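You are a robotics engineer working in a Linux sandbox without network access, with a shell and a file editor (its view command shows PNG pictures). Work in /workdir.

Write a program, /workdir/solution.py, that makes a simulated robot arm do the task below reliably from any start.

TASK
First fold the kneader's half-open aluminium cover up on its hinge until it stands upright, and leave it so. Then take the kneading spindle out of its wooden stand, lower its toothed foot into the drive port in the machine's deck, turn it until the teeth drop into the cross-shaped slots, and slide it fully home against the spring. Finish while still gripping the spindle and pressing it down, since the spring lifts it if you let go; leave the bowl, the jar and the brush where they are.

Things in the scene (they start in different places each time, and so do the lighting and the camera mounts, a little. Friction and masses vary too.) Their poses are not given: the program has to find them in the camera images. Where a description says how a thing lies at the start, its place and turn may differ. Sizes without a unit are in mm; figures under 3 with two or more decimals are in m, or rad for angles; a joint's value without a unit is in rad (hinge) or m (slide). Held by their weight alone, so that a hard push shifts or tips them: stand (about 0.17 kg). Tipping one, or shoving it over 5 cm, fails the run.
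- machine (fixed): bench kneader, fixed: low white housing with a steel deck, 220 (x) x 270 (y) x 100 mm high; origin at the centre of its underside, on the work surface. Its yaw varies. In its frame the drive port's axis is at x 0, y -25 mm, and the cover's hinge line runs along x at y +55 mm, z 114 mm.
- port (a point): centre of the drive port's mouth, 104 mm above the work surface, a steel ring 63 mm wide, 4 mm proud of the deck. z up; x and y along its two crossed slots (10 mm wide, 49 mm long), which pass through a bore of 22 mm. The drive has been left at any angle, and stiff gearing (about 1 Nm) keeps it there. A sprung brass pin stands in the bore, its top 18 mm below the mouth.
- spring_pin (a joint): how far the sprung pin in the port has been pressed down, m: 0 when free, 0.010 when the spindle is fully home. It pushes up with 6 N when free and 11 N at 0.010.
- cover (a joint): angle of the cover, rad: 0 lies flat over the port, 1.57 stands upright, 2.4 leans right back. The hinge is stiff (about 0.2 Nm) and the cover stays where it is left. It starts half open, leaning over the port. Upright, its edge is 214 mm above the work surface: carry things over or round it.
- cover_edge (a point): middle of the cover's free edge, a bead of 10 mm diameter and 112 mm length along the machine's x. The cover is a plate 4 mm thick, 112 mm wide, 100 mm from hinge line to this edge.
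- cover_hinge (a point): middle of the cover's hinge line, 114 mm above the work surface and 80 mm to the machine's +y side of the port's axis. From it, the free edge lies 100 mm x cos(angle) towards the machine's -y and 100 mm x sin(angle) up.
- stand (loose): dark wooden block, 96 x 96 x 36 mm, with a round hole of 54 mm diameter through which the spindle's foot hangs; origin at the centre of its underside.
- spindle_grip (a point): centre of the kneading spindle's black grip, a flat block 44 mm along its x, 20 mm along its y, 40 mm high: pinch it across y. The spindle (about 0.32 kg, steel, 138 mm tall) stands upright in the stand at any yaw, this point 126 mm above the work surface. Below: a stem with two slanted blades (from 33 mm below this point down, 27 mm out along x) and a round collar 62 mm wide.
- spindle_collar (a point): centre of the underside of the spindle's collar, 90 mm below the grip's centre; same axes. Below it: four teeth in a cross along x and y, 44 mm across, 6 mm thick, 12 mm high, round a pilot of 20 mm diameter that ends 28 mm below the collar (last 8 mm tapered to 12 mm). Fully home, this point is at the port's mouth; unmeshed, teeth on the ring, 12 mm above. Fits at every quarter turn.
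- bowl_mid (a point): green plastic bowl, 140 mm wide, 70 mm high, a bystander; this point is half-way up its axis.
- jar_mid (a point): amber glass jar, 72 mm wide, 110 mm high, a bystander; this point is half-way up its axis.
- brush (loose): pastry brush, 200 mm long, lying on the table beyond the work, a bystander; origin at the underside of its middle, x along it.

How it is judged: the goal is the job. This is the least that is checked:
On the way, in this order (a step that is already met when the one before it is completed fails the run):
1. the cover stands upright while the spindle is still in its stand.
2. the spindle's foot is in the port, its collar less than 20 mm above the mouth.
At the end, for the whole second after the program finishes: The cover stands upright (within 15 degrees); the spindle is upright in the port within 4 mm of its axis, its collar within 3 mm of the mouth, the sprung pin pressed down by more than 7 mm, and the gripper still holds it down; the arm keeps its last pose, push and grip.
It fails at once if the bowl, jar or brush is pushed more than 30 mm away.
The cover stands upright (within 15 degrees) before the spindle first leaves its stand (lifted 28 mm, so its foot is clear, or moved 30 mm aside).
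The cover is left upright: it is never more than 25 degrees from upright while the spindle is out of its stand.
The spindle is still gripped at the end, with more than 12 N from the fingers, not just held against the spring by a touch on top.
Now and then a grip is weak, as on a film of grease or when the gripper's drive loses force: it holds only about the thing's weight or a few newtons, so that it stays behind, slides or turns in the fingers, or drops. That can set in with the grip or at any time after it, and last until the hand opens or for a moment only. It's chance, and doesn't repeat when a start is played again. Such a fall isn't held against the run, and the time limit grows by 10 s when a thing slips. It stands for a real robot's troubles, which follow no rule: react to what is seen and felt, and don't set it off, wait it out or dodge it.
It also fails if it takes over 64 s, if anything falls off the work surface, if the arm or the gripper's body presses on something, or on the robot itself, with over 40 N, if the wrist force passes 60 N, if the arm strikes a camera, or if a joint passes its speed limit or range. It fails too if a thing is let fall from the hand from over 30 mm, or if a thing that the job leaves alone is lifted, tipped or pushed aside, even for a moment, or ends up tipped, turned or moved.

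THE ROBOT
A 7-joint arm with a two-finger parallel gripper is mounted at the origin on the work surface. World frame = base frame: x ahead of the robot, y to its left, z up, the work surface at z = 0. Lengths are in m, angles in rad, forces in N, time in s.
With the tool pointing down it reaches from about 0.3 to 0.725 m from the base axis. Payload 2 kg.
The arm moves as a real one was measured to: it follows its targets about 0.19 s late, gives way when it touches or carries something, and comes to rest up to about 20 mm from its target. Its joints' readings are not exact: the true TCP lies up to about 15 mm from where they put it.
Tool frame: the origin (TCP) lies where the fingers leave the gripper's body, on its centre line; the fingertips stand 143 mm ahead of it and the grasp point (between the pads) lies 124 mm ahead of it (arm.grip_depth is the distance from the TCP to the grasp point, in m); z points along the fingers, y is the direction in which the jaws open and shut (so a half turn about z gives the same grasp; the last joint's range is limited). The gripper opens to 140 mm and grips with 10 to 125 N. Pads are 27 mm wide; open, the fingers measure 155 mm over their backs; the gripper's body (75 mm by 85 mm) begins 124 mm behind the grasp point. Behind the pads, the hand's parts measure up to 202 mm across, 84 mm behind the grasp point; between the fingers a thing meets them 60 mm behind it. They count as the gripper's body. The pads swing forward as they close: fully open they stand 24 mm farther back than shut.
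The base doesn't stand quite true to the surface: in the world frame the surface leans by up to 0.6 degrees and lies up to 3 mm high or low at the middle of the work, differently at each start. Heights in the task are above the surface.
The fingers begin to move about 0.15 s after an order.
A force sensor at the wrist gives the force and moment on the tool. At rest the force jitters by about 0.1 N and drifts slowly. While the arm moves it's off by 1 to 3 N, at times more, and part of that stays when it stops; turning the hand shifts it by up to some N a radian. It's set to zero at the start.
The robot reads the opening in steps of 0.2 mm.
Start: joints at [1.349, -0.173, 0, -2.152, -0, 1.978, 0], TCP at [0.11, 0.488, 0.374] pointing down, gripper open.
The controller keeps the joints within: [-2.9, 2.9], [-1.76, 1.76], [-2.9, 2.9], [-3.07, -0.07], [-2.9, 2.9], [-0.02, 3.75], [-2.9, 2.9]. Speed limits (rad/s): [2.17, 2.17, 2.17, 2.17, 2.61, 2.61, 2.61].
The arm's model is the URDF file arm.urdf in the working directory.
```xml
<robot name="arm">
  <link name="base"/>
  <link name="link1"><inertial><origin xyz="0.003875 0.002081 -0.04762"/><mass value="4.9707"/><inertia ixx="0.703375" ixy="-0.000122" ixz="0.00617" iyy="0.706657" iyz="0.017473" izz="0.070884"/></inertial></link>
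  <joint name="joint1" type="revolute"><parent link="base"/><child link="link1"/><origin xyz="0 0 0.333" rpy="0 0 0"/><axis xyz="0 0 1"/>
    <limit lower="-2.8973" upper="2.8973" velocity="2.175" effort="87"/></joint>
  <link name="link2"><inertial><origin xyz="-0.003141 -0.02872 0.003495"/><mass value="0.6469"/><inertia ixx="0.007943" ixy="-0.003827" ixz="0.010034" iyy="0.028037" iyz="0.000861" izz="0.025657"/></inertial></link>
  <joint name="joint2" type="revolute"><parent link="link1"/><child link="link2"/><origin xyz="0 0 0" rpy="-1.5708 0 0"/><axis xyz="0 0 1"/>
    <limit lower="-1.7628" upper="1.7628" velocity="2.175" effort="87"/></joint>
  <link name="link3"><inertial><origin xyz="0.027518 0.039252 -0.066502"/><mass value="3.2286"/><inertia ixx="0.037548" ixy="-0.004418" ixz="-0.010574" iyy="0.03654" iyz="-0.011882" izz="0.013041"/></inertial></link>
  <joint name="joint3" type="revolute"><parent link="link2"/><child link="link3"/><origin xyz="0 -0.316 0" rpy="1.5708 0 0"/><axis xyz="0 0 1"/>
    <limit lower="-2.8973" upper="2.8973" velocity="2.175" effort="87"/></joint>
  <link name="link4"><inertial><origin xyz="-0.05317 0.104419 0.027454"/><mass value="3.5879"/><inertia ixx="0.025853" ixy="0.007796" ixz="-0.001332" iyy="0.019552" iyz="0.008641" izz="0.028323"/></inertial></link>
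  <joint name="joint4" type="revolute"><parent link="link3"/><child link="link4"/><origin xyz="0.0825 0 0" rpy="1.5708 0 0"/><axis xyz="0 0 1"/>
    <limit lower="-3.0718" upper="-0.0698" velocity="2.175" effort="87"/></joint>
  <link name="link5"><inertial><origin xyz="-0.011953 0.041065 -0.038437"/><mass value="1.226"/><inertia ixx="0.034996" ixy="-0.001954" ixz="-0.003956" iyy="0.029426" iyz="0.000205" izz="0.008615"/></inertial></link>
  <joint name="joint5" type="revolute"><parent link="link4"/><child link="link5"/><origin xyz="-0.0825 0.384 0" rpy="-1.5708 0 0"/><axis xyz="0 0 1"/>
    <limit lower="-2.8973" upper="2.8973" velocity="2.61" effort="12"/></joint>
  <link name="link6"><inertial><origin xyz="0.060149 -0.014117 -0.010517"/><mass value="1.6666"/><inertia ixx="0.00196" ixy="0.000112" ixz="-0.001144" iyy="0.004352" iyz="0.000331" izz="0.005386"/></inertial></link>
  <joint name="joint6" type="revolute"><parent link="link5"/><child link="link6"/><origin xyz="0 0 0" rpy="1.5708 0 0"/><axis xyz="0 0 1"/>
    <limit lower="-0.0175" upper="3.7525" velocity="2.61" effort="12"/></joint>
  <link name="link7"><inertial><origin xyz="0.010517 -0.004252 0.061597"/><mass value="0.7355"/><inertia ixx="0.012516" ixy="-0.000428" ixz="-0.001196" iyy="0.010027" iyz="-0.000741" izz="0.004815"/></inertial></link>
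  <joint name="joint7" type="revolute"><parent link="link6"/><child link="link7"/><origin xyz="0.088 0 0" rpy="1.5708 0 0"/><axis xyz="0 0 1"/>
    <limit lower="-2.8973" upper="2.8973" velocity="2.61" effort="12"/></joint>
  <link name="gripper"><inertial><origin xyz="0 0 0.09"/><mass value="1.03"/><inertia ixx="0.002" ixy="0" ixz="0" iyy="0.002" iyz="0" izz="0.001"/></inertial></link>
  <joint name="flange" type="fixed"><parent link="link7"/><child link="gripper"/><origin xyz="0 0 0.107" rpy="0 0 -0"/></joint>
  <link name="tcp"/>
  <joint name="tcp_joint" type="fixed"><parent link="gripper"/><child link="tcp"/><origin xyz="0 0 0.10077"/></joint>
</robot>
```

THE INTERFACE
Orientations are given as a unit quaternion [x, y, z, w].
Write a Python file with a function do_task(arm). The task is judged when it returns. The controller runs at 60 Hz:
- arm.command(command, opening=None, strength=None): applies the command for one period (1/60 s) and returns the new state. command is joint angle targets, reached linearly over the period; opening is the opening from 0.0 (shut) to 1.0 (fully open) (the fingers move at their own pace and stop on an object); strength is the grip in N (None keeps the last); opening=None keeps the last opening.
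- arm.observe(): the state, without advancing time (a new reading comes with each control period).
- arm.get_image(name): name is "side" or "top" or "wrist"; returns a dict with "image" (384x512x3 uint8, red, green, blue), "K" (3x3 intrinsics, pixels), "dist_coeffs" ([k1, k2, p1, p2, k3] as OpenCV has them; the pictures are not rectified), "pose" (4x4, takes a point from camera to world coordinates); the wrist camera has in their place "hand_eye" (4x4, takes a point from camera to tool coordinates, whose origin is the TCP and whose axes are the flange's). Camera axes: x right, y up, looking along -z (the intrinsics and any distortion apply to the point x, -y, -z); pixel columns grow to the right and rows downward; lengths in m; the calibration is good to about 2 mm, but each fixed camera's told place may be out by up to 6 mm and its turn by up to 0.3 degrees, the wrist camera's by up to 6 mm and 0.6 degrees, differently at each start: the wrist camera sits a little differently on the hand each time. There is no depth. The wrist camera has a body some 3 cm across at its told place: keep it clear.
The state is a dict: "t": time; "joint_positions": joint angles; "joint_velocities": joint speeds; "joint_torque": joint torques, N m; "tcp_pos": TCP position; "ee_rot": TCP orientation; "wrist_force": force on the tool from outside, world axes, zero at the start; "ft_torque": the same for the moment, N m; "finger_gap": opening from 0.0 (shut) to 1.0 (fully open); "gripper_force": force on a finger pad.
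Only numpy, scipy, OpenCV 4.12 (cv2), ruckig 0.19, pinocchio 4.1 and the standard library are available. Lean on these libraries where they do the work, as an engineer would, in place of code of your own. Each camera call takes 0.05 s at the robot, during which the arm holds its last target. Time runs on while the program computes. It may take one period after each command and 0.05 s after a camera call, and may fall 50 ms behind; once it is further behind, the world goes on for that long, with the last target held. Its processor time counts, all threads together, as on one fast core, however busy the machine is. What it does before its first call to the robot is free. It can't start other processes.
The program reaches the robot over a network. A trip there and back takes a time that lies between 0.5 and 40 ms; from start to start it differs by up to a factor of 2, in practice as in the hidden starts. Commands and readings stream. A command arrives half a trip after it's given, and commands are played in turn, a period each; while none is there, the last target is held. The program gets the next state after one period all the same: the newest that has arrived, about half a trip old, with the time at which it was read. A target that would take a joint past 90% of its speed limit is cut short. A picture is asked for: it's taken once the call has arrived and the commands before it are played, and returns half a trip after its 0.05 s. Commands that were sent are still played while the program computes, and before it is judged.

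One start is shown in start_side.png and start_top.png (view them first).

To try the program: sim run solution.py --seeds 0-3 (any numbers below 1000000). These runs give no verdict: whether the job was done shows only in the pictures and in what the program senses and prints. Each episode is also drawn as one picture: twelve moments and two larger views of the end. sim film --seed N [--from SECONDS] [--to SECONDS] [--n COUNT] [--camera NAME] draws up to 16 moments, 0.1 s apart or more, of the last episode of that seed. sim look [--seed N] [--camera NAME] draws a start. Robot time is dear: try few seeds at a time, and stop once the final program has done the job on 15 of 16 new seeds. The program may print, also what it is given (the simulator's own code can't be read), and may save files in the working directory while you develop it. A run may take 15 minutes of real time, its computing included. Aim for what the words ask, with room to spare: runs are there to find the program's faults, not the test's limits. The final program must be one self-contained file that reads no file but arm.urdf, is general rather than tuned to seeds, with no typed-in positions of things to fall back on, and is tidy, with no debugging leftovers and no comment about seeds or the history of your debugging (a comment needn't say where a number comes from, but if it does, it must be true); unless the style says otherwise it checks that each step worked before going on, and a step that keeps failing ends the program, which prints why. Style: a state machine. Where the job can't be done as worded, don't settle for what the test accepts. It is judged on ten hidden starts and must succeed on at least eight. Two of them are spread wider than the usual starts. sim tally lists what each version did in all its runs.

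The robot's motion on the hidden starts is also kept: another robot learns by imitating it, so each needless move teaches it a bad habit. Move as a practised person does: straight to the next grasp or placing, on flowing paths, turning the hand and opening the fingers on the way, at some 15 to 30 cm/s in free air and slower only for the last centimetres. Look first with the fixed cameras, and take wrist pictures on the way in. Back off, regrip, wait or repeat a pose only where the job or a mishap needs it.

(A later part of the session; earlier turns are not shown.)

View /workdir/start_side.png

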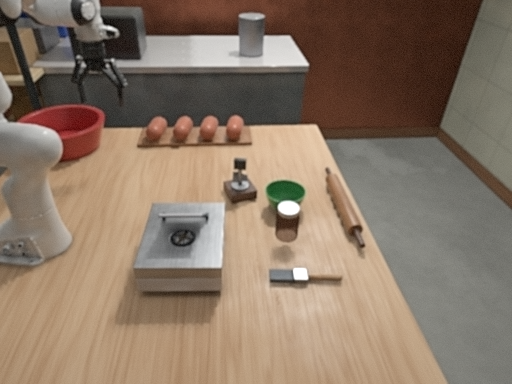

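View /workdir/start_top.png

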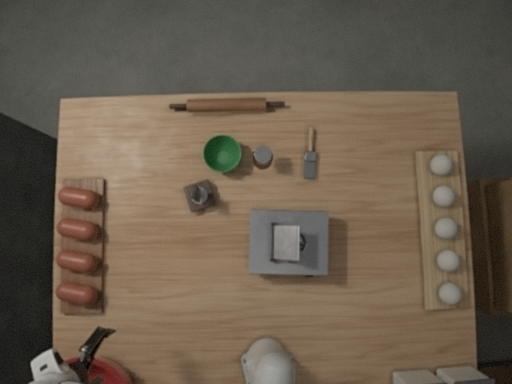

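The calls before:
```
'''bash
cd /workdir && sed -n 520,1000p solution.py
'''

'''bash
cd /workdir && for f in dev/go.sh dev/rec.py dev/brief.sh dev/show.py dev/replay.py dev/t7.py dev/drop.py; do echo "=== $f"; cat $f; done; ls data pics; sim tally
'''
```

```text
                    break
            start += wait * step
        stroke.start = start
        self.strokes.append(stroke)

    def forget(self, t):
        """Fold the strokes that ended before `t` into the origin."""
        for stroke in [s for s in self.strokes if s.start + s.duration < t]:
            self.origin = self.origin + stroke.at(t)
            self.strokes.remove(stroke)


class Calibration:
    """Offsets of the joint readings and the wrist camera's tilt, from sightings of the machine."""

    SPREAD = np.array([0.012] * 6 + [0.025] + [0.005] * 3 + [0.005, 0.005, 0.002] + [0.005] * 3)
    PIVOT = frame([0, 0, TIP_OPEN])  # the open pads fix the camera's view of this point

    def __init__(self, kinematics, hand_eye, machine):
        self.kinematics, self.mount, self.machine = kinematics, hand_eye, machine
        self.values, self.sightings = np.zeros(len(self.SPREAD)), []

    @property
    def offsets(self):
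        return self.values[:7]

    def camera(self, q, values=None):
        values = self.values if values is None else values
        tilt = self.PIVOT @ frame([0, 0, 0, *values[7:10]]) @ np.linalg.inv(self.PIVOT)
        return self.kinematics.tool(q + values[:7]) @ tilt @ self.mount

    def add(self, q, speed, machine):
        """Learn from a machine pose seen at joint readings `q`; returns that pose, corrected."""
        in_camera = np.linalg.inv(self.camera(q)) @ frame(machine)
        noise = np.r_[np.array([0.0007, 0.0007, 0.0015]) + 0.006 * speed, 0.003, 0.007, 0.007]
        self.sightings = self.sightings[-3:] + [(q, in_camera, noise)]

        def residuals(values):
            port = frame(PORT)
            inverse = np.linalg.inv(frame(self.machine + values[10:]) @ port)
            return np.concatenate([values / self.SPREAD] + [
                pose_of(inverse @ self.camera(q, values) @ seen @ port) / noise for q, seen, noise in self.sightings])

        self.values = least_squares(residuals, self.values, x_scale=self.SPREAD, method="lm", ftol=1e-2).x
        return pose_of(self.camera(q) @ in_camera)


class Robot:
    """Makes the soft, late and sticky arm follow `path`, by feeding forward its measured response."""

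    JOINT_STIFFNESS, FLANGE_STIFFNESS = np.diag([40.0, 30, 50, 25, 35, 25, 10]), np.diag([400.0] * 3 + [15.0] * 3)
    JOINT_DAMPING, FLANGE_DAMPING = np.diag([4.0, 6, 5, 5, 3, 2, 1]), np.diag([37.0] * 3 + [2.0] * 3)
    FRICTION = 0.9 * np.array([0.93, 1.1, 0.75, 0.92, 0.7, 0.73, 0.54])
    ROTOR_INERTIA, SAG, INTEGRAL_GAIN = 0.05, 3.0, 2.5
    PICTURE_AGE, STEP = 0.054, 0.03

    def __init__(self, arm, kinematics):
        self.arm, self.kinematics = arm, kinematics
        self.state = arm.observe()
        self.q = self.state["joint_positions"].copy()
        self.path, self.offsets = Path(kinematics.hand(self.q)), Path(np.zeros(7))
        self.calibration = None
        self.picture_time = 0.08
        self.integral, self.friction = np.zeros(7), np.zeros(7)
        self.forces = deque([np.zeros(3)], maxlen=60)
        self.opening, self.strength, self.firmest = 1.0, GRIP_STRENGTH, 0.0
        self.touching = False  # in contact, the servo's integral is held
        self.load, self.wanted_load = 0.0, 0.0  # upward force that the arm is to exert

    @property
    def now(self):
        return self.state["t"]

    @property
    def lead(self):
        """How long after a reading the arm acts on the command that answers it."""
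        return self.picture_time + 0.037

    @property
    def soon(self):
        """The earliest time for which the path can still be changed smoothly."""
        return self.now + self.lead + self.STEP

    @property
    def hand(self):
        return self.kinematics.hand(self.state["joint_positions"] + self.calibration.offsets)

    @property
    def gap(self):
        return self.state["finger_gap"] * MAX_GAP

    @property
    def speed(self):
        jacobian = self.kinematics.jacobian(self.state["joint_positions"], self.kinematics.tcp)
        return np.linalg.norm(jacobian[:3] @ self.state["joint_velocities"])

    def force(self, periods):
        return np.mean(list(self.forces)[-periods:], axis=0)

    def reference(self, t, near, steps=2):
        """The joint readings that the path asks for at time `t`."""
        offsets = self.offsets.at(t)
        return self.kinematics.solve(self.path.at(t), near + offsets, steps) - offsets

    def step(self, early=0.0):
        """Run one control period, aiming `early` seconds further ahead than usual."""
        kinematics, t, dt = self.kinematics, self.now + self.lead + early, self.STEP
        self.path.forget(self.now)
        q = self.q = self.reference(t, self.q)
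        before, after = self.reference(t - dt, q, 1), self.reference(t + dt, q, 1)
        velocity, acceleration = (after - before) / (2 * dt), (after + before - 2 * q) / dt ** 2
        error = self.reference(self.now, q) - self.state["joint_positions"]
        jacobian = kinematics.jacobian(q, kinematics.flange)
        stiffness = self.JOINT_STIFFNESS + jacobian.T @ self.FLANGE_STIFFNESS @ jacobian
        damping = self.JOINT_DAMPING + jacobian.T @ self.FLANGE_DAMPING @ jacobian
        inertia = pin.crba(kinematics.model, kinematics.data, q) + self.ROTOR_INERTIA * np.eye(7)
        if not self.touching:
            self.integral += self.INTEGRAL_GAIN * PERIOD * stiffness @ error / max(np.abs(error).max() / 0.02, 1)
        self.friction += 0.5 * (self.FRICTION * np.tanh((velocity + 8 * error) / 0.012) - self.friction)
        self.load += np.clip(self.wanted_load - self.load, -0.7, 0.7)
        torque = (inertia @ acceleration + damping @ velocity + self.friction + self.integral
                  + jacobian[2] * (self.SAG + self.load))
        self.state = self.arm.command(q + np.linalg.solve(stiffness, torque), self.opening, self.strength)
        self.forces.append(self.state["wrist_force"])
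        self.mind_grip()

    def mind_grip(self):
        """Squeeze harder when the pads' force sags."""
        force = self.state["gripper_force"]
        self.firmest = max(self.firmest, force) if self.opening == 0 else 0.0
        if self.firmest < GRIP_STRENGTH / 2:
            self.strength = GRIP_STRENGTH
        elif force < 0.8 * GRIP_STRENGTH < self.firmest:
            self.strength = FULL_STRENGTH

    def run(self, until, alarm=None):
        """Follow the path until a time; returns what `alarm` returns if it goes off sooner."""
        while self.now < until:
            self.step()
            if alarm and (reason := alarm()):
                return reason
        return None

    def move(self, goal, speed, start=0.0, floor=None):
        """Add the straight stroke that makes the path end at `goal`."""
        delta = goal - self.path.goal
        if np.abs(delta).max() > 1e-5:
            self.path.add(Stroke.line(delta, speed), max(start, self.soon), floor)

    def move_level(self, goal, speed, start=0.0, floor=None):
        self.move(np.r_[goal[:2], self.path.goal[2], goal[3:]], speed, start, floor)

    def move_vertically(self, z, speed, start=0.0, floor=None):
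        goal = self.path.goal
        self.move(np.r_[goal[:2], z, goal[3:]], speed, start, floor)

    def halt(self):
        for stroke in self.path.strokes:
            stroke.brake(self.soon)

    def time_when(self, condition, after=0.0):
        """The first time at which the path's pose meets `condition`, or else its end."""
        end = max(self.path.end, self.now)
        return next((t for t in np.arange(max(self.now, after), end, 0.02) if condition(self.path.at(t))), end)

    def nearest_yaw(self, goal, period):
        """The yaw like `goal`'s, modulo `period`, that takes the least turn within the wrist's range."""
        yaw = self.path.goal[3]
        options = yaw + wrap(goal[3] - yaw, period) + period * np.array([0, -1, 1, -2, 2])
        return min(options, key=lambda y: abs(y - yaw) + 100 * max(abs(np.arctan2(goal[1], goal[0]) - y) - WRIST_RANGE, 0))

    def shoot(self, name):
        """Take a picture; returns it with the joint readings and the hand's speed at its moment."""
        before, speed = self.arm.observe(), self.speed
        shot = self.arm.get_image(name)
        after = self.state = self.arm.observe()
        self.picture_time += 0.5 * (np.clip(after["t"] - before["t"], 0.05, 0.1) - self.picture_time)
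        times, q, velocity = ([s[key] for s in (before, after)] for key in ("t", "joint_positions", "joint_velocities"))
        q = CubicHermiteSpline(times, q, velocity)(max(after["t"] - self.PICTURE_AGE, before["t"]))
        return shot, q, speed

    def glance(self):
        """A wrist picture on the move; the target that is held meanwhile is the mean one."""
        self.step(early=self.picture_time / 2)
        shot, q, speed = self.shoot("wrist")
        true_q = q + self.calibration.offsets
        return WristPicture(shot, self.calibration.camera(q), q, speed, self.kinematics.hand(true_q),
                            finger_bodies(self.kinematics.tool(true_q), self.gap))

    def recalibrate(self, picture, machine):
        """Learn from a sighting of the machine and blend the new offsets in; returns its corrected pose."""
        machine = self.calibration.add(picture.q, picture.speed, machine)
        change = self.calibration.offsets - self.offsets.goal
        self.offsets.add(Stroke(lambda s: s * change, 0.7 * np.linalg.norm(change), PUSH_SPEED), self.soon)
        return machine


# ----------------------------------------------------------------------------------- the job

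class GiveUp(Exception):
    """The job can't go on; the message says why."""


class Job:
    """The state machine: each state is a method that returns the next state, or None when done."""

    def __init__(self, arm):
        self.robot = Robot(arm, Kinematics())
        self.setbacks = Counter()
        self.machine = self.stand = self.spindle = None  # poses in the world
        self.held = None  # the spindle's pose in the hand
        self.cover = self.slots = None  # angles
        self.unloaded = np.zeros(3)  # wrist force before the spindle touches the port
        self.first_touch = None  # collar height at which the pin or the ring first pushed back

    def run(self):
        state = self.survey
        try:
            while state:
                print(f"{self.robot.now:5.2f} s  {state.__name__}")
                state = state()
            print(f"{self.robot.now:5.2f} s  done: the cover is upright and the spindle is held home")
        except GiveUp as reason:
            print(f"{self.robot.now:5.2f} s  giving up: {reason}")
            self.robot.halt()
            self.robot.run(self.robot.path.end)

    def retry(self, state, reason):
        """Go to `state` after a setback, unless that setback keeps coming."""
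        print(f"{self.robot.now:5.2f} s  setback: {reason}")
        self.setbacks[reason] += 1
        if self.setbacks[reason] >= MAX_TRIES:
            raise GiveUp(f"{reason}, {MAX_TRIES} times")
        return state

    # Where things are, and what is in the way

    @property
    def port(self):
        return apply(frame(self.machine), PORT)

    def pusher_pose(self, angle, standoff=0.0):
        """The hand pose whose shut fingers touch the cover's bead, at `angle`, with their narrow side."""
        bead = HINGE + COVER_LENGTH * np.array([0, -np.cos(angle), np.sin(angle)])
        point = apply(frame(self.machine), bead - [0, BEAD_RADIUS + PAD_WIDTH / 2 + standoff, 0])
        return padded([*point, self.machine[3] + np.pi / 2])

    def grasp_pose(self):
        return padded([*self.spindle[:3] - [0, 0, 0.002], self.robot.nearest_yaw(self.spindle, np.pi)])

    def seated_pose(self, height, yaw=None):
        """The hand pose that holds the spindle on the port's axis, its collar `height` above the mouth."""
        def hand_for(spindle_yaw):
            spindle = frame([*self.port + [0, 0, COLLAR_DROP + height], spindle_yaw])
            return pose_of(spindle @ np.linalg.inv(frame(self.held)))

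        if yaw is None:
            yaw = self.robot.nearest_yaw(hand_for(self.slots), np.pi / 2)
        pose = hand_for(yaw + self.held[3])
        pose[3] = yaw
        return pose

    def collar_height(self):
        return apply(frame(self.robot.hand) @ frame(self.held), [0, 0, -COLLAR_DROP])[2] - self.port[2]

    def machine_floor(self, xy, radius, drop):
        """The lowest the grasp point may pass over the machine with something `radius` wide, `drop` below it."""
        x, y, _ = apply(np.linalg.inv(frame(self.machine)), np.c_[xy, np.zeros(len(xy))]).T
        edge = HINGE[1] - COVER_LENGTH * np.cos(self.cover)
        over_deck = (np.abs(x) < DECK_SIZE[0] / 2 + radius) & (np.abs(y) < DECK_SIZE[1] / 2 + radius)
        over_cover = np.hypot(np.maximum(np.abs(x) - COVER_WIDTH / 2, 0),
                              y - np.clip(y, *sorted([edge, HINGE[1]]))) < BEAD_RADIUS + radius
        top = np.select([over_cover, over_deck], [HINGE[2] + COVER_LENGTH * np.sin(self.cover) + BEAD_RADIUS, PORT[2]], 0)
        return self.machine[2] + top + drop + CLEARANCE

    def finger_floor(self, xy):
        """The floor for the empty hand, which may come down only right above the spindle."""
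        aside = np.linalg.norm(xy - self.spindle[:2], axis=1)
        over_grip = self.spindle[2] + GRIP_SIZE[2] / 2 + TIP_DROP + CLEARANCE
        return np.maximum(self.machine_floor(xy, PAD_WIDTH / 2 + 0.008, TIP_DROP), over_grip * ((aside > 0.006) & (aside < 0.09)))

    def carrying_floor(self, xy):
        """The floor for the hand with the spindle, which leaves the stand and enters the port vertically."""
        drop = FOOT_DROP - self.held[2]
        from_stand, from_port = (np.linalg.norm(xy - centre[:2], axis=1) for centre in (self.spindle, self.port))
        bench = np.interp(from_stand, [0.003, 0.004, 0.08], [0, STAND_HEIGHT + 0.012, JAR_HEIGHT + CLEARANCE]) + drop
        return np.maximum(self.machine_floor(xy, COLLAR_RADIUS + CLEARANCE, drop), bench) * (from_port > 0.006)

    def way_round(self, goal):
        """The nearest point beside `goal` that the spindle can reach in a straight line, level and past the cover."""
        start, across = self.robot.path.goal, frame(self.machine)[:2, 0]
        for offset in sorted(np.arange(-0.25, 0.251, 0.01), key=abs):
            point = goal[:2] + offset * across
            clear = self.carrying_floor(np.linspace(start[:2], point, 100)).max() < start[2]
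            if clear and MIN_REACH < np.linalg.norm(point) < max(MAX_REACH, np.linalg.norm(goal[:2]) + 0.001):
                return np.r_[point, goal[2:]]
        raise GiveUp("there is no clear way to the port")

    def look_at_machine(self, picture, doubt):
        machine, quality = see_machine(picture, self.machine, self.cover, doubt)
        return machine if quality > 0.65 else None

    def look_at_held(self, picture, threshold=SLIP_SEEN):
        """Follow the spindle if it has moved in the fingers; returns how far it has."""
        held, quality = see_held(picture, self.held)
        moved = np.linalg.norm(apply(frame(held), [0, 0, -FOOT_DROP]) - apply(frame(self.held), [0, 0, -FOOT_DROP]))
        print("DBG held", (held*1e3).round(1), round(quality,2), round(moved*1e3,1))
        if quality < 0.5:
            return 0.0
        if moved > threshold:
            self.held = held
        return moved

    def hand_is_empty(self):
        return self.robot.gap < GRIP_SIZE[1] / 2

    def grip_is_firm(self):
        return abs(self.robot.gap - GRIP_SIZE[1]) < 0.004 and self.robot.state["gripper_force"] > GRIP_STRENGTH / 2

    def pressure(self, periods=4):
        """The upward force of the port on the spindle."""
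        return self.robot.force(periods)[2] - self.unloaded[2]

    # States

    def survey(self):
        """Map the bench with the fixed cameras and correct the wrist camera's mount."""
        robot = self.robot
        top, side, wrist = (robot.shoot(name)[0] for name in ("top", "side", "wrist"))
        top, side = Picture(top, top["pose"]), Picture(side, side["pose"])
        self.machine, quality = find_machine(top)
        if quality < 0.6:
            return self.retry(self.survey, "the machine isn't to be seen")
        self.stand, quality = find_stand(top, self.machine)
        if quality < 0.5:
            return self.retry(self.survey, "the stand isn't to be seen")
        self.spindle = find_spindle(top, side, self.stand)
        self.cover, _ = see_cover(top, self.machine, 1.3)
        robot.calibration = Calibration(robot.kinematics, correct_hand_eye(wrist), self.machine)
        robot.step()
        return self.reach_cover

    def reach_cover(self):
        """Fly over the cover, shutting the fingers, and come down just in front of its edge."""
        robot, standoff = self.robot, 0.018
        robot.opening, robot.touching = 0.0, False
        entry = self.pusher_pose(self.cover, standoff)
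        robot.move_vertically(self.pusher_pose(UPRIGHT)[2] + TIP_DROP + 0.03, CLIMB_SPEED)
        robot.move_level(entry, TRAVEL_SPEED, floor=self.finger_floor)
        robot.run(robot.time_when(lambda pose: np.linalg.norm(pose[:2] - entry[:2]) < 0.13))
        picture = robot.glance()
        machine = self.look_at_machine(picture, 0.015)
        if machine is None:
            robot.run(robot.path.end)
            return self.retry(self.reach_cover, "the wrist camera doesn't make out the deck")
        cover, score = see_cover(picture.without(*picture.fingers), machine, max(self.cover + 0.3, 1.3))
        print("DBG cover", self.cover, cover, score)
        if score > 0.3:
            self.cover = cover
        robot.step()
        self.machine = robot.recalibrate(picture, machine)
        robot.step()
        entry = self.pusher_pose(self.cover, standoff)
        robot.move_level(entry, PUSH_SPEED)
        robot.move_vertically(entry[2], CLIMB_SPEED, floor=self.finger_floor)
        return self.raise_cover

    def raise_cover(self):
        """Push the bead along its arc until the cover is upright, and lift off."""
        robot, first = self.robot, self.cover
        contact, sweep = self.pusher_pose(first), max(UPRIGHT + 0.07 - first, 0.0)  # the arm gives way a little
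        robot.move(contact, PUSH_SPEED, robot.path.end - 0.2)
        arc = Stroke(lambda s: self.pusher_pose(first + s * sweep) - contact, COVER_LENGTH * sweep, PUSH_SPEED)
        robot.path.add(arc, robot.path.end - 0.25)
        lift_off = robot.path.end - 0.12
        robot.move(self.pusher_pose(UPRIGHT) + padded([0, 0, 0.06]), CLIMB_SPEED, lift_off)
        for until, touching in ((arc.start, False), (lift_off + 0.15, True)):
            robot.touching = touching
            if robot.run(until, lambda: np.linalg.norm(robot.force(3)) > 20):
                robot.halt()
                return self.retry(self.reach_cover, "the fingers met something hard at the cover")
        robot.touching = False
        self.cover = UPRIGHT
        return self.check_cover

    def check_cover(self):
        """While rising from the cover, see that it is upright and how the port's slots lie."""
        robot = self.robot
        robot.move_level(self.grasp_pose(), TRAVEL_SPEED, floor=self.finger_floor)
        robot.run(robot.time_when(lambda pose: pose[2] > self.pusher_pose(UPRIGHT)[2] + 0.025))
        picture = robot.glance()
        machine = self.look_at_machine(picture, 0.004)
        if machine is None:
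            robot.halt()
            return self.retry(self.reach_cover, "the wrist camera doesn't make out the deck")
        picture = picture.without(*picture.fingers)
        self.cover, score = see_cover(picture, machine, 2.0)
        slots, clarity = see_slots(picture, machine)
        print("DBG cover", self.cover, score, "slots", slots, clarity)
        robot.step()
        self.machine = robot.recalibrate(picture, machine)
        self.slots = slots + self.machine[3] - machine[3]
        robot.step()
        print("DBG cal", (robot.calibration.values*1e3).round(1))
        if self.cover < UPRIGHT - COVER_TOLERANCE:
            robot.halt()
            return self.retry(self.reach_cover, "the cover isn't upright yet")
        if self.cover > UPRIGHT + 1.5 * COVER_TOLERANCE:
            raise GiveUp("the cover has gone past upright")
        return self.reach_spindle

    def reach_spindle(self):
        """Go to the spindle, turning and opening on the way, and come down round its grip."""
        robot = self.robot
        robot.opening = APPROACH_GAP / MAX_GAP

        def look(across, above, reach, turns):
            robot.run(robot.time_when(lambda pose: np.linalg.norm(pose[:2] - self.spindle[:2]) < across
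                                      and pose[2] < self.spindle[2] + above))
            picture = robot.glance()
            stand, stand_quality = see_stand(picture, self.stand, reach)
            guess = np.r_[stand[:3] + [0, 0, STAND_HEIGHT + COLLAR_DROP], self.spindle[3:]]
            spindle, quality = see_spindle(picture, guess, np.radians(turns))
            print("DBG spindle", (stand*1e3).round(1), (spindle*1e3).round(1), round(stand_quality,2), round(quality,2))
            if quality > 0.6:
                self.stand, self.spindle = stand, spindle
                robot.move_level(self.grasp_pose(), TRAVEL_SPEED)
            return quality > 0.6

        any_turn = np.arange(-90, 90, 6)
        robot.move_level(self.grasp_pose(), TRAVEL_SPEED, floor=self.finger_floor)
        if not (look(0.07, np.inf, 16, any_turn) or look(0.003, np.inf, 24, any_turn)):
            return self.retry(self.reach_spindle, "the wrist camera doesn't make out the spindle")
        robot.move_vertically(self.grasp_pose()[2] + 0.03, DESCENT_SPEED, robot.path.end - 0.55, self.finger_floor)
        robot.move_vertically(self.grasp_pose()[2], NEAR_SPEED, robot.path.end - 0.27)
        look(0.005, 0.095, 6, [-6, 0, 6])
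        robot.move_vertically(self.grasp_pose()[2], NEAR_SPEED)
        if robot.run(robot.path.end - 0.27, lambda: robot.force(3)[2] > 12):
            robot.halt()
            robot.move_vertically(self.spindle[2] + 0.14, CLIMB_SPEED)
            robot.run(robot.path.end)
            return self.retry(self.reach_spindle, "the fingers landed on the spindle")
        return self.grip

    def grip(self):
        """Close the fingers as the hand arrives, and check their gap and force."""
        robot = self.robot
        robot.opening = 0.0
        if not robot.run(max(robot.path.end, robot.now + 0.3) + 0.5, self.grip_is_firm):
            return self.retry(self.let_go, "the grip isn't firm")
        self.held = pose_of(np.linalg.inv(frame(robot.hand)) @ frame(self.spindle)) * [1, 0, 1, 0, 1, 0]
        print("DBG grip", robot.gap, robot.state["gripper_force"], (self.held*1e3).round(1))
        return self.lift

    def lift(self):
        """Draw the spindle straight up, and see that it comes along."""
        robot = self.robot
        robot.wanted_load = SPINDLE_WEIGHT
        start = robot.path.goal
        robot.move_vertically(self.seated_pose(CARRY_HEIGHT)[2], CLIMB_SPEED)
        robot.run(robot.time_when(lambda pose: pose[2] > start[2] + 0.018))
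        gripped = self.held
        self.look_at_held(robot.glance(), 0.0)
        if gripped[2] - self.held[2] > 1.5 * SLIP_SEEN or not self.grip_is_firm():
            return self.retry(self.put_back, "the spindle slips in the fingers")
        return self.carry

    def put_back(self):
        """Lower a slipping spindle into its stand again."""
        robot = self.robot
        robot.halt()
        robot.run(robot.path.end, self.hand_is_empty)
        if not self.hand_is_empty():
            self.look_at_held(robot.glance())
            robot.move_vertically(self.spindle[2] - self.held[2], NEAR_SPEED)
            robot.run(robot.path.end, self.hand_is_empty)
        return self.let_go

    def let_go(self):
        """Open the hand at the stand and rise to where the spindle can be seen."""
        robot = self.robot
```

```text
=== dev/go.sh
#!/bin/bash
# usage: go.sh seeds [extra file]
cd /workdir; cat solution.py dev/rec.py $2 > dev/_run.py; sim run dev/_run.py --seeds $1 > /tmp/o 2>&1
python - <<'P'
import re,os
t=open('/tmp/o').read()
for b in re.split(r'(?m)^(?=seed \d+:)',t):
    m=re.search(r'seed (\d+):.*?REC (\w+)',b,re.S)
    if m:
        if os.path.exists(f'data/r{m[1]}.pkl'): os.rename(f'data/r{m[1]}.pkl',f'data/old{m[1]}_{m[2]}.pkl')
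        os.rename(f'data/r_{m[2]}.pkl',f'data/r{m[1]}.pkl')
print(t)
P
=== dev/rec.py

# ---- development recorder
import pickle as _pk, hashlib as _hl, time as _tm, traceback as _tb
_R=dict(log=[],shots=[],fits=[],out=[])
_print=print
def print(*a):
    _R['out'].append(' '.join(map(str,a))); _print(*a)
np.set_printoptions(precision=4,suppress=True,linewidth=200)
class _Arm:
    def __init__(s,a): s.a=a; s.job=None; s.c=_tm.process_time()
    def observe(s): return s.a.observe()
    def command(s,q,o=None,st=None):
        cpu=_tm.process_time()-s.c
        if 'tamper' in globals(): q,o,st=tamper(s.job,q,o,st)
        r=s.a.command(q,o,st); rb=s.job.robot
        _R['log'].append((np.array(q),r,o,rb.path.at(r['t']),rb.kinematics.hand(r['joint_positions']+rb.offsets.at(r['t'])),cpu)); s.c=_tm.process_time(); return r
    def get_image(s,n):
        r=s.a.get_image(n); _R['shots'].append((n,r,s.a.observe())); s.c=_tm.process_time(); return r
_fit=Picture.fit
def _f(self,o,g,sp,re):
    p,q=_fit(self,o,g,sp,re)
    i=[k for k,x in enumerate(_R['shots']) if x[1]['image'] is self.rgb][0]
    _R['fits'].append((i,np.concatenate([self.edges(e)[0] for e,_ in o(p)]),q,np.array(p),self.to_camera,getattr(self,'hand',None),np.array(g))); return p,q
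Picture.fit=_f
def do_task(arm):
    for _ in range(2): np.ones(3_900_000)
    a=_Arm(arm); a.job=Job(a)
    try: a.job.run()
    except Exception: print(_tb.format_exc())
    j=a.job; _R['final']={k:getattr(j,k,None) for k in('machine','stand','spindle','held','slots','cover')}; _R['cal']=(j.robot.calibration.values,j.robot.calibration.mount)
    name=_hl.md5(str(_tm.time()).encode()+_R['shots'][0][1]['pose'].tobytes()).hexdigest()[:8]
    _pk.dump(_R,open(f'/workdir/data/r_{name}.pkl','wb')); _print('REC',name)
=== dev/brief.sh
grep -E "^seed [0-9]+:|peaks|setback|giving|done|DBG (held|port|end|cover 1)|Trace|Error|STAGED|fail" | sed 's/peaks (.*limit)//'
=== dev/show.py
import sys,pickle,cv2,numpy as np; sys.path.insert(0,'dev'); from plot import plot
s=sys.argv[1]; R=pickle.load(open(f'data/r{s}.pkl','rb')); L=R['log']
if len(sys.argv)>2: L=[l for l in L if float(sys.argv[2])<l[1]['t']<float(sys.argv[3])]
g=lambda k:np.array([l[1][k] for l in L]); t=g('t'); ref=np.array([l[3] for l in L]); act=np.array([l[4] for l in L]); e=act-ref; e[:,3]=(e[:,3]+np.pi)%(2*np.pi)-np.pi
marks=[(float(o.split()[0]),o.split()[2]) for o in R['out'] if ' s  ' in o]+[(x[2]['t'],'') for x in R['shots']]
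sp=np.linalg.norm(np.gradient(act[:,:3],t,axis=0),axis=1); spr=np.linalg.norm(np.gradient(ref[:,:3],t,axis=0),axis=1)
plot('pics/log.png',t,[('xyz',act[:,:3]),('speed',np.c_[sp,spr]),('err mm',e[:,:3]*1e3),('err deg',np.degrees(e[:,3:])),('qd',g('joint_velocities')),('F',g('wrist_force')),('gap mm,grip',np.c_[g('finger_gap')*140,g('gripper_force')]),('cpu',[l[5] for l in L])],marks=marks)
ims=[]
for i,(n,c,st) in enumerate(R['shots']):
    if i<3: continue
    im=c['image'][...,::-1].copy()
    for f in R['fits']:
        if f[0]==i:
            for p in f[1]: cv2.circle(im,tuple(np.int32(np.clip(p,-99,999)*16)),8,(0,255,0),-1,cv2.LINE_AA,4)
    cv2.putText(im,f"{i} {st['t']:.2f}",(5,20),0,.6,(0,0,255),2); ims.append(im)
while len(ims)%4: ims.append(ims[0]*0)
cv2.imwrite('pics/shots.png',np.vstack([np.hstack(ims[i:i+4]) for i in range(0,len(ims),4)]))
=== dev/replay.py
import sys,pickle; sys.path.insert(0,'.')
import solution as S
from solution import *
np.set_printoptions(precision=1,suppress=True,linewidth=190)
K=Kinematics()
def load(s):
    R=pickle.load(open(f'data/r{s}.pkl' if str(s).isdigit() else s,'rb')); c=Calibration(K,R['cal'][1],None); c.values=R['cal'][0]; R['c']=c; return R
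def pic(R,i,lag=.06):
    n,shot,after=R['shots'][i]; before=[l[1] for l in R['log'] if l[1]['t']<after['t']-.01][-1]
    sp=CubicHermiteSpline(*([s[k] for s in (before,after)] for k in('t','joint_positions','joint_velocities'))); q=sp(after['t']-lag); tq=q+R['c'].offsets
    p=WristPicture(shot,R['c'].camera(q),q,0,K.hand(tq),finger_bodies(K.tool(tq),after['finger_gap']*.14)); p.v=K.jacobian(q,K.tcp)[:3]@sp(after['t']-lag,1); p.dt=after['t']-before['t']; return p
=== dev/t7.py
import sys,re; sys.path.insert(0,'dev')
from replay import *
np.set_printoptions(precision=2)
ims=[]
for s in [4,5,6,7,8,9]+list(range(10,28)):
    R=load(s); p=pic(R,4,.054); m,q=see_machine(p,R['final']['machine'],1.57,.004); pm=p.without(*p.fingers)
    pm=pm.without(apply(frame(m), HINGE + box((-0.066, 0.066), (-0.006, 0.006), (-0.004, 0.004))))
    A=np.arange(.3,2,.02); sc,_=pm.match([cover_outline(m,a,p.eye) for a in A],1); near=abs(A-1.57)<.15
    print(s,round(A[sc.argmax()],2),'near',round(A[near][sc[near].argmax()],2),round(sc[near].max(),2),'far',round(A[~near][sc[~near].argmax()],2),round(sc[~near].max(),2), see_cover(p.without(*p.fingers),m,2.))
    if s in(17,18,4,23,16,9):
        im=cv2.resize((p.rgb[...,::-1]*(.6+.4*pm.clear[...,None])).astype(np.uint8)[160:280,140:350],None,fx=3,fy=3,interpolation=cv2.INTER_CUBIC)
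        for a in p.edges(cover_outline(m,A[near][sc[near].argmax()],p.eye)[0][0])[0]: cv2.circle(im,tuple(np.int32((a-[140,160]+.5)*3)),1,(0,255,0),-1)
        ims.append(im)
cv2.imwrite('pics/z.png',np.vstack([np.hstack(ims[:3]),np.hstack(ims[3:])]))
print('\n'.join(load(17)['out'][:9]))
=== dev/drop.py
_T={}
def tamper(job,q,o,st):
    rb=job.robot
    if 'frac' not in _T and job.machine is not None and job.stand is not None: _T['frac']=FRAC(job)
    if 't0' not in _T and any(' carry' in x for x in _R['out']):
        h=rb.hand; d=np.linalg.norm(job.port[:2]-job.spindle[:2])
        if np.linalg.norm(h[:2]-job.spindle[:2])/d>=_T['frac']-.03/d: _T['t0']=rb.now; print('STAGED DROP',_T['frac'],h)
    if 't0' in _T and rb.now<_T['t0']+.2: o=.17
    return q,o,st
def FRAC(job): return [.15,.45,.75,.95][int(job.stand[3]*1000)%4]
data:
ex_5059ec.pkl
ex_a959ca.pkl
old16_10af051e.pkl
old17_83fe732c.pkl
old20_01a35b55.pkl
r0.pkl
r1.pkl
r10.pkl
r11.pkl
r12.pkl
r13.pkl
r14.pkl
r15.pkl
r16.pkl
r17.pkl
r18.pkl
r19.pkl
r2.pkl
r20.pkl
r21.pkl
r22.pkl
r23.pkl
r24.pkl
r25.pkl
r26.pkl
r27.pkl
r3.pkl
r4.pkl
r5.pkl
r6.pkl
r7.pkl
r8.pkl
r9.pkl
s0.pkl
s1.pkl
s10.pkl
s11.pkl
s12.pkl
s13.pkl
s14.pkl
s15.pkl
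s2.pkl
s3.pkl
s4.pkl
s5.pkl
s6.pkl
s7.pkl
s8.pkl
s9.pkl

pics:
all_side.png
all_top.png
ex_5059ec.png
ex_a959ca.png
film_18_0.png
film_18_1.png
film_19_1.png
film_22_0.png
film_22_2.png
film_22_3.png
film_28_4.png
film_28_5.png
film_28_6.png
film_28_7.png
film_28_8.png
film_28_9.png
film_34_10.png
film_34_11.png
film_34_12.png
film_34_13.png
film_34_14.png
film_34_15.png
film_46_16.png
film_46_17.png
film_46_18.png
film_46_19.png
film_46_20.png
film_46_21.png
film_46_22.png
film_46_23.png
film_46_24.png
film_46_25.png
film_46_26.png
film_46_27.png
film_47_17.png
film_49_16.png
film_49_20.png
id.png
id_5059ec.png
id_a959ca.png
log.png
look_1.png
look_2.png
look_3.png
shots.png
z.png
z2.png
version 1, dev/cap.py: 2 runs, on seeds 0-1; peak wrist force 0 N, highest fall 0 mm, largest shift of a thing to be left alone 0 mm
version 2, dev/cap.py: 14 runs, on seeds 2-15; peak wrist force 0 N, highest fall 0 mm, largest shift of a thing to be left alone 0 mm
version 3, dev/explore.py: 2 runs, on seeds 0-1; peak wrist force 4 N, highest fall 0 mm, largest shift of a thing to be left alone 0 mm
version 4, dev/_run.py: 1 runs, on seeds 1; peak wrist force 14 N, highest fall 0 mm, largest shift of a thing to be left alone 0 mm
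version 5, dev/_run.py: 3 runs, on seeds 0,2-3; peak wrist force 20 N, highest fall 0 mm, largest shift of a thing to be left alone 0 mm
version 6, dev/_run.py: 6 runs, on seeds 4-9; peak wrist force 14 N, highest fall 4 mm, largest shift of a thing to be left alone 0 mm
version 7, dev/_run.py: 6 runs, on seeds 10-15; peak wrist force 10 N, highest fall 168 mm, largest shift of a thing to be left alone 0 mm
version 8, dev/_run.py: 12 runs, on seeds 16-27; peak wrist force 24 N, highest fall 0 mm, largest shift of a thing to be left alone 0 mm
version 9, dev/_run.py: 1 runs, on seeds 17; peak wrist force 6 N, highest fall 90 mm, largest shift of a thing to be left alone 0 mm
version 10, dev/_run.py: 2 runs, on seeds 16,20; peak wrist force 21 N, highest fall 0 mm, largest shift of a thing to be left alone 0 mm
The program as it stands hasn't run.
```

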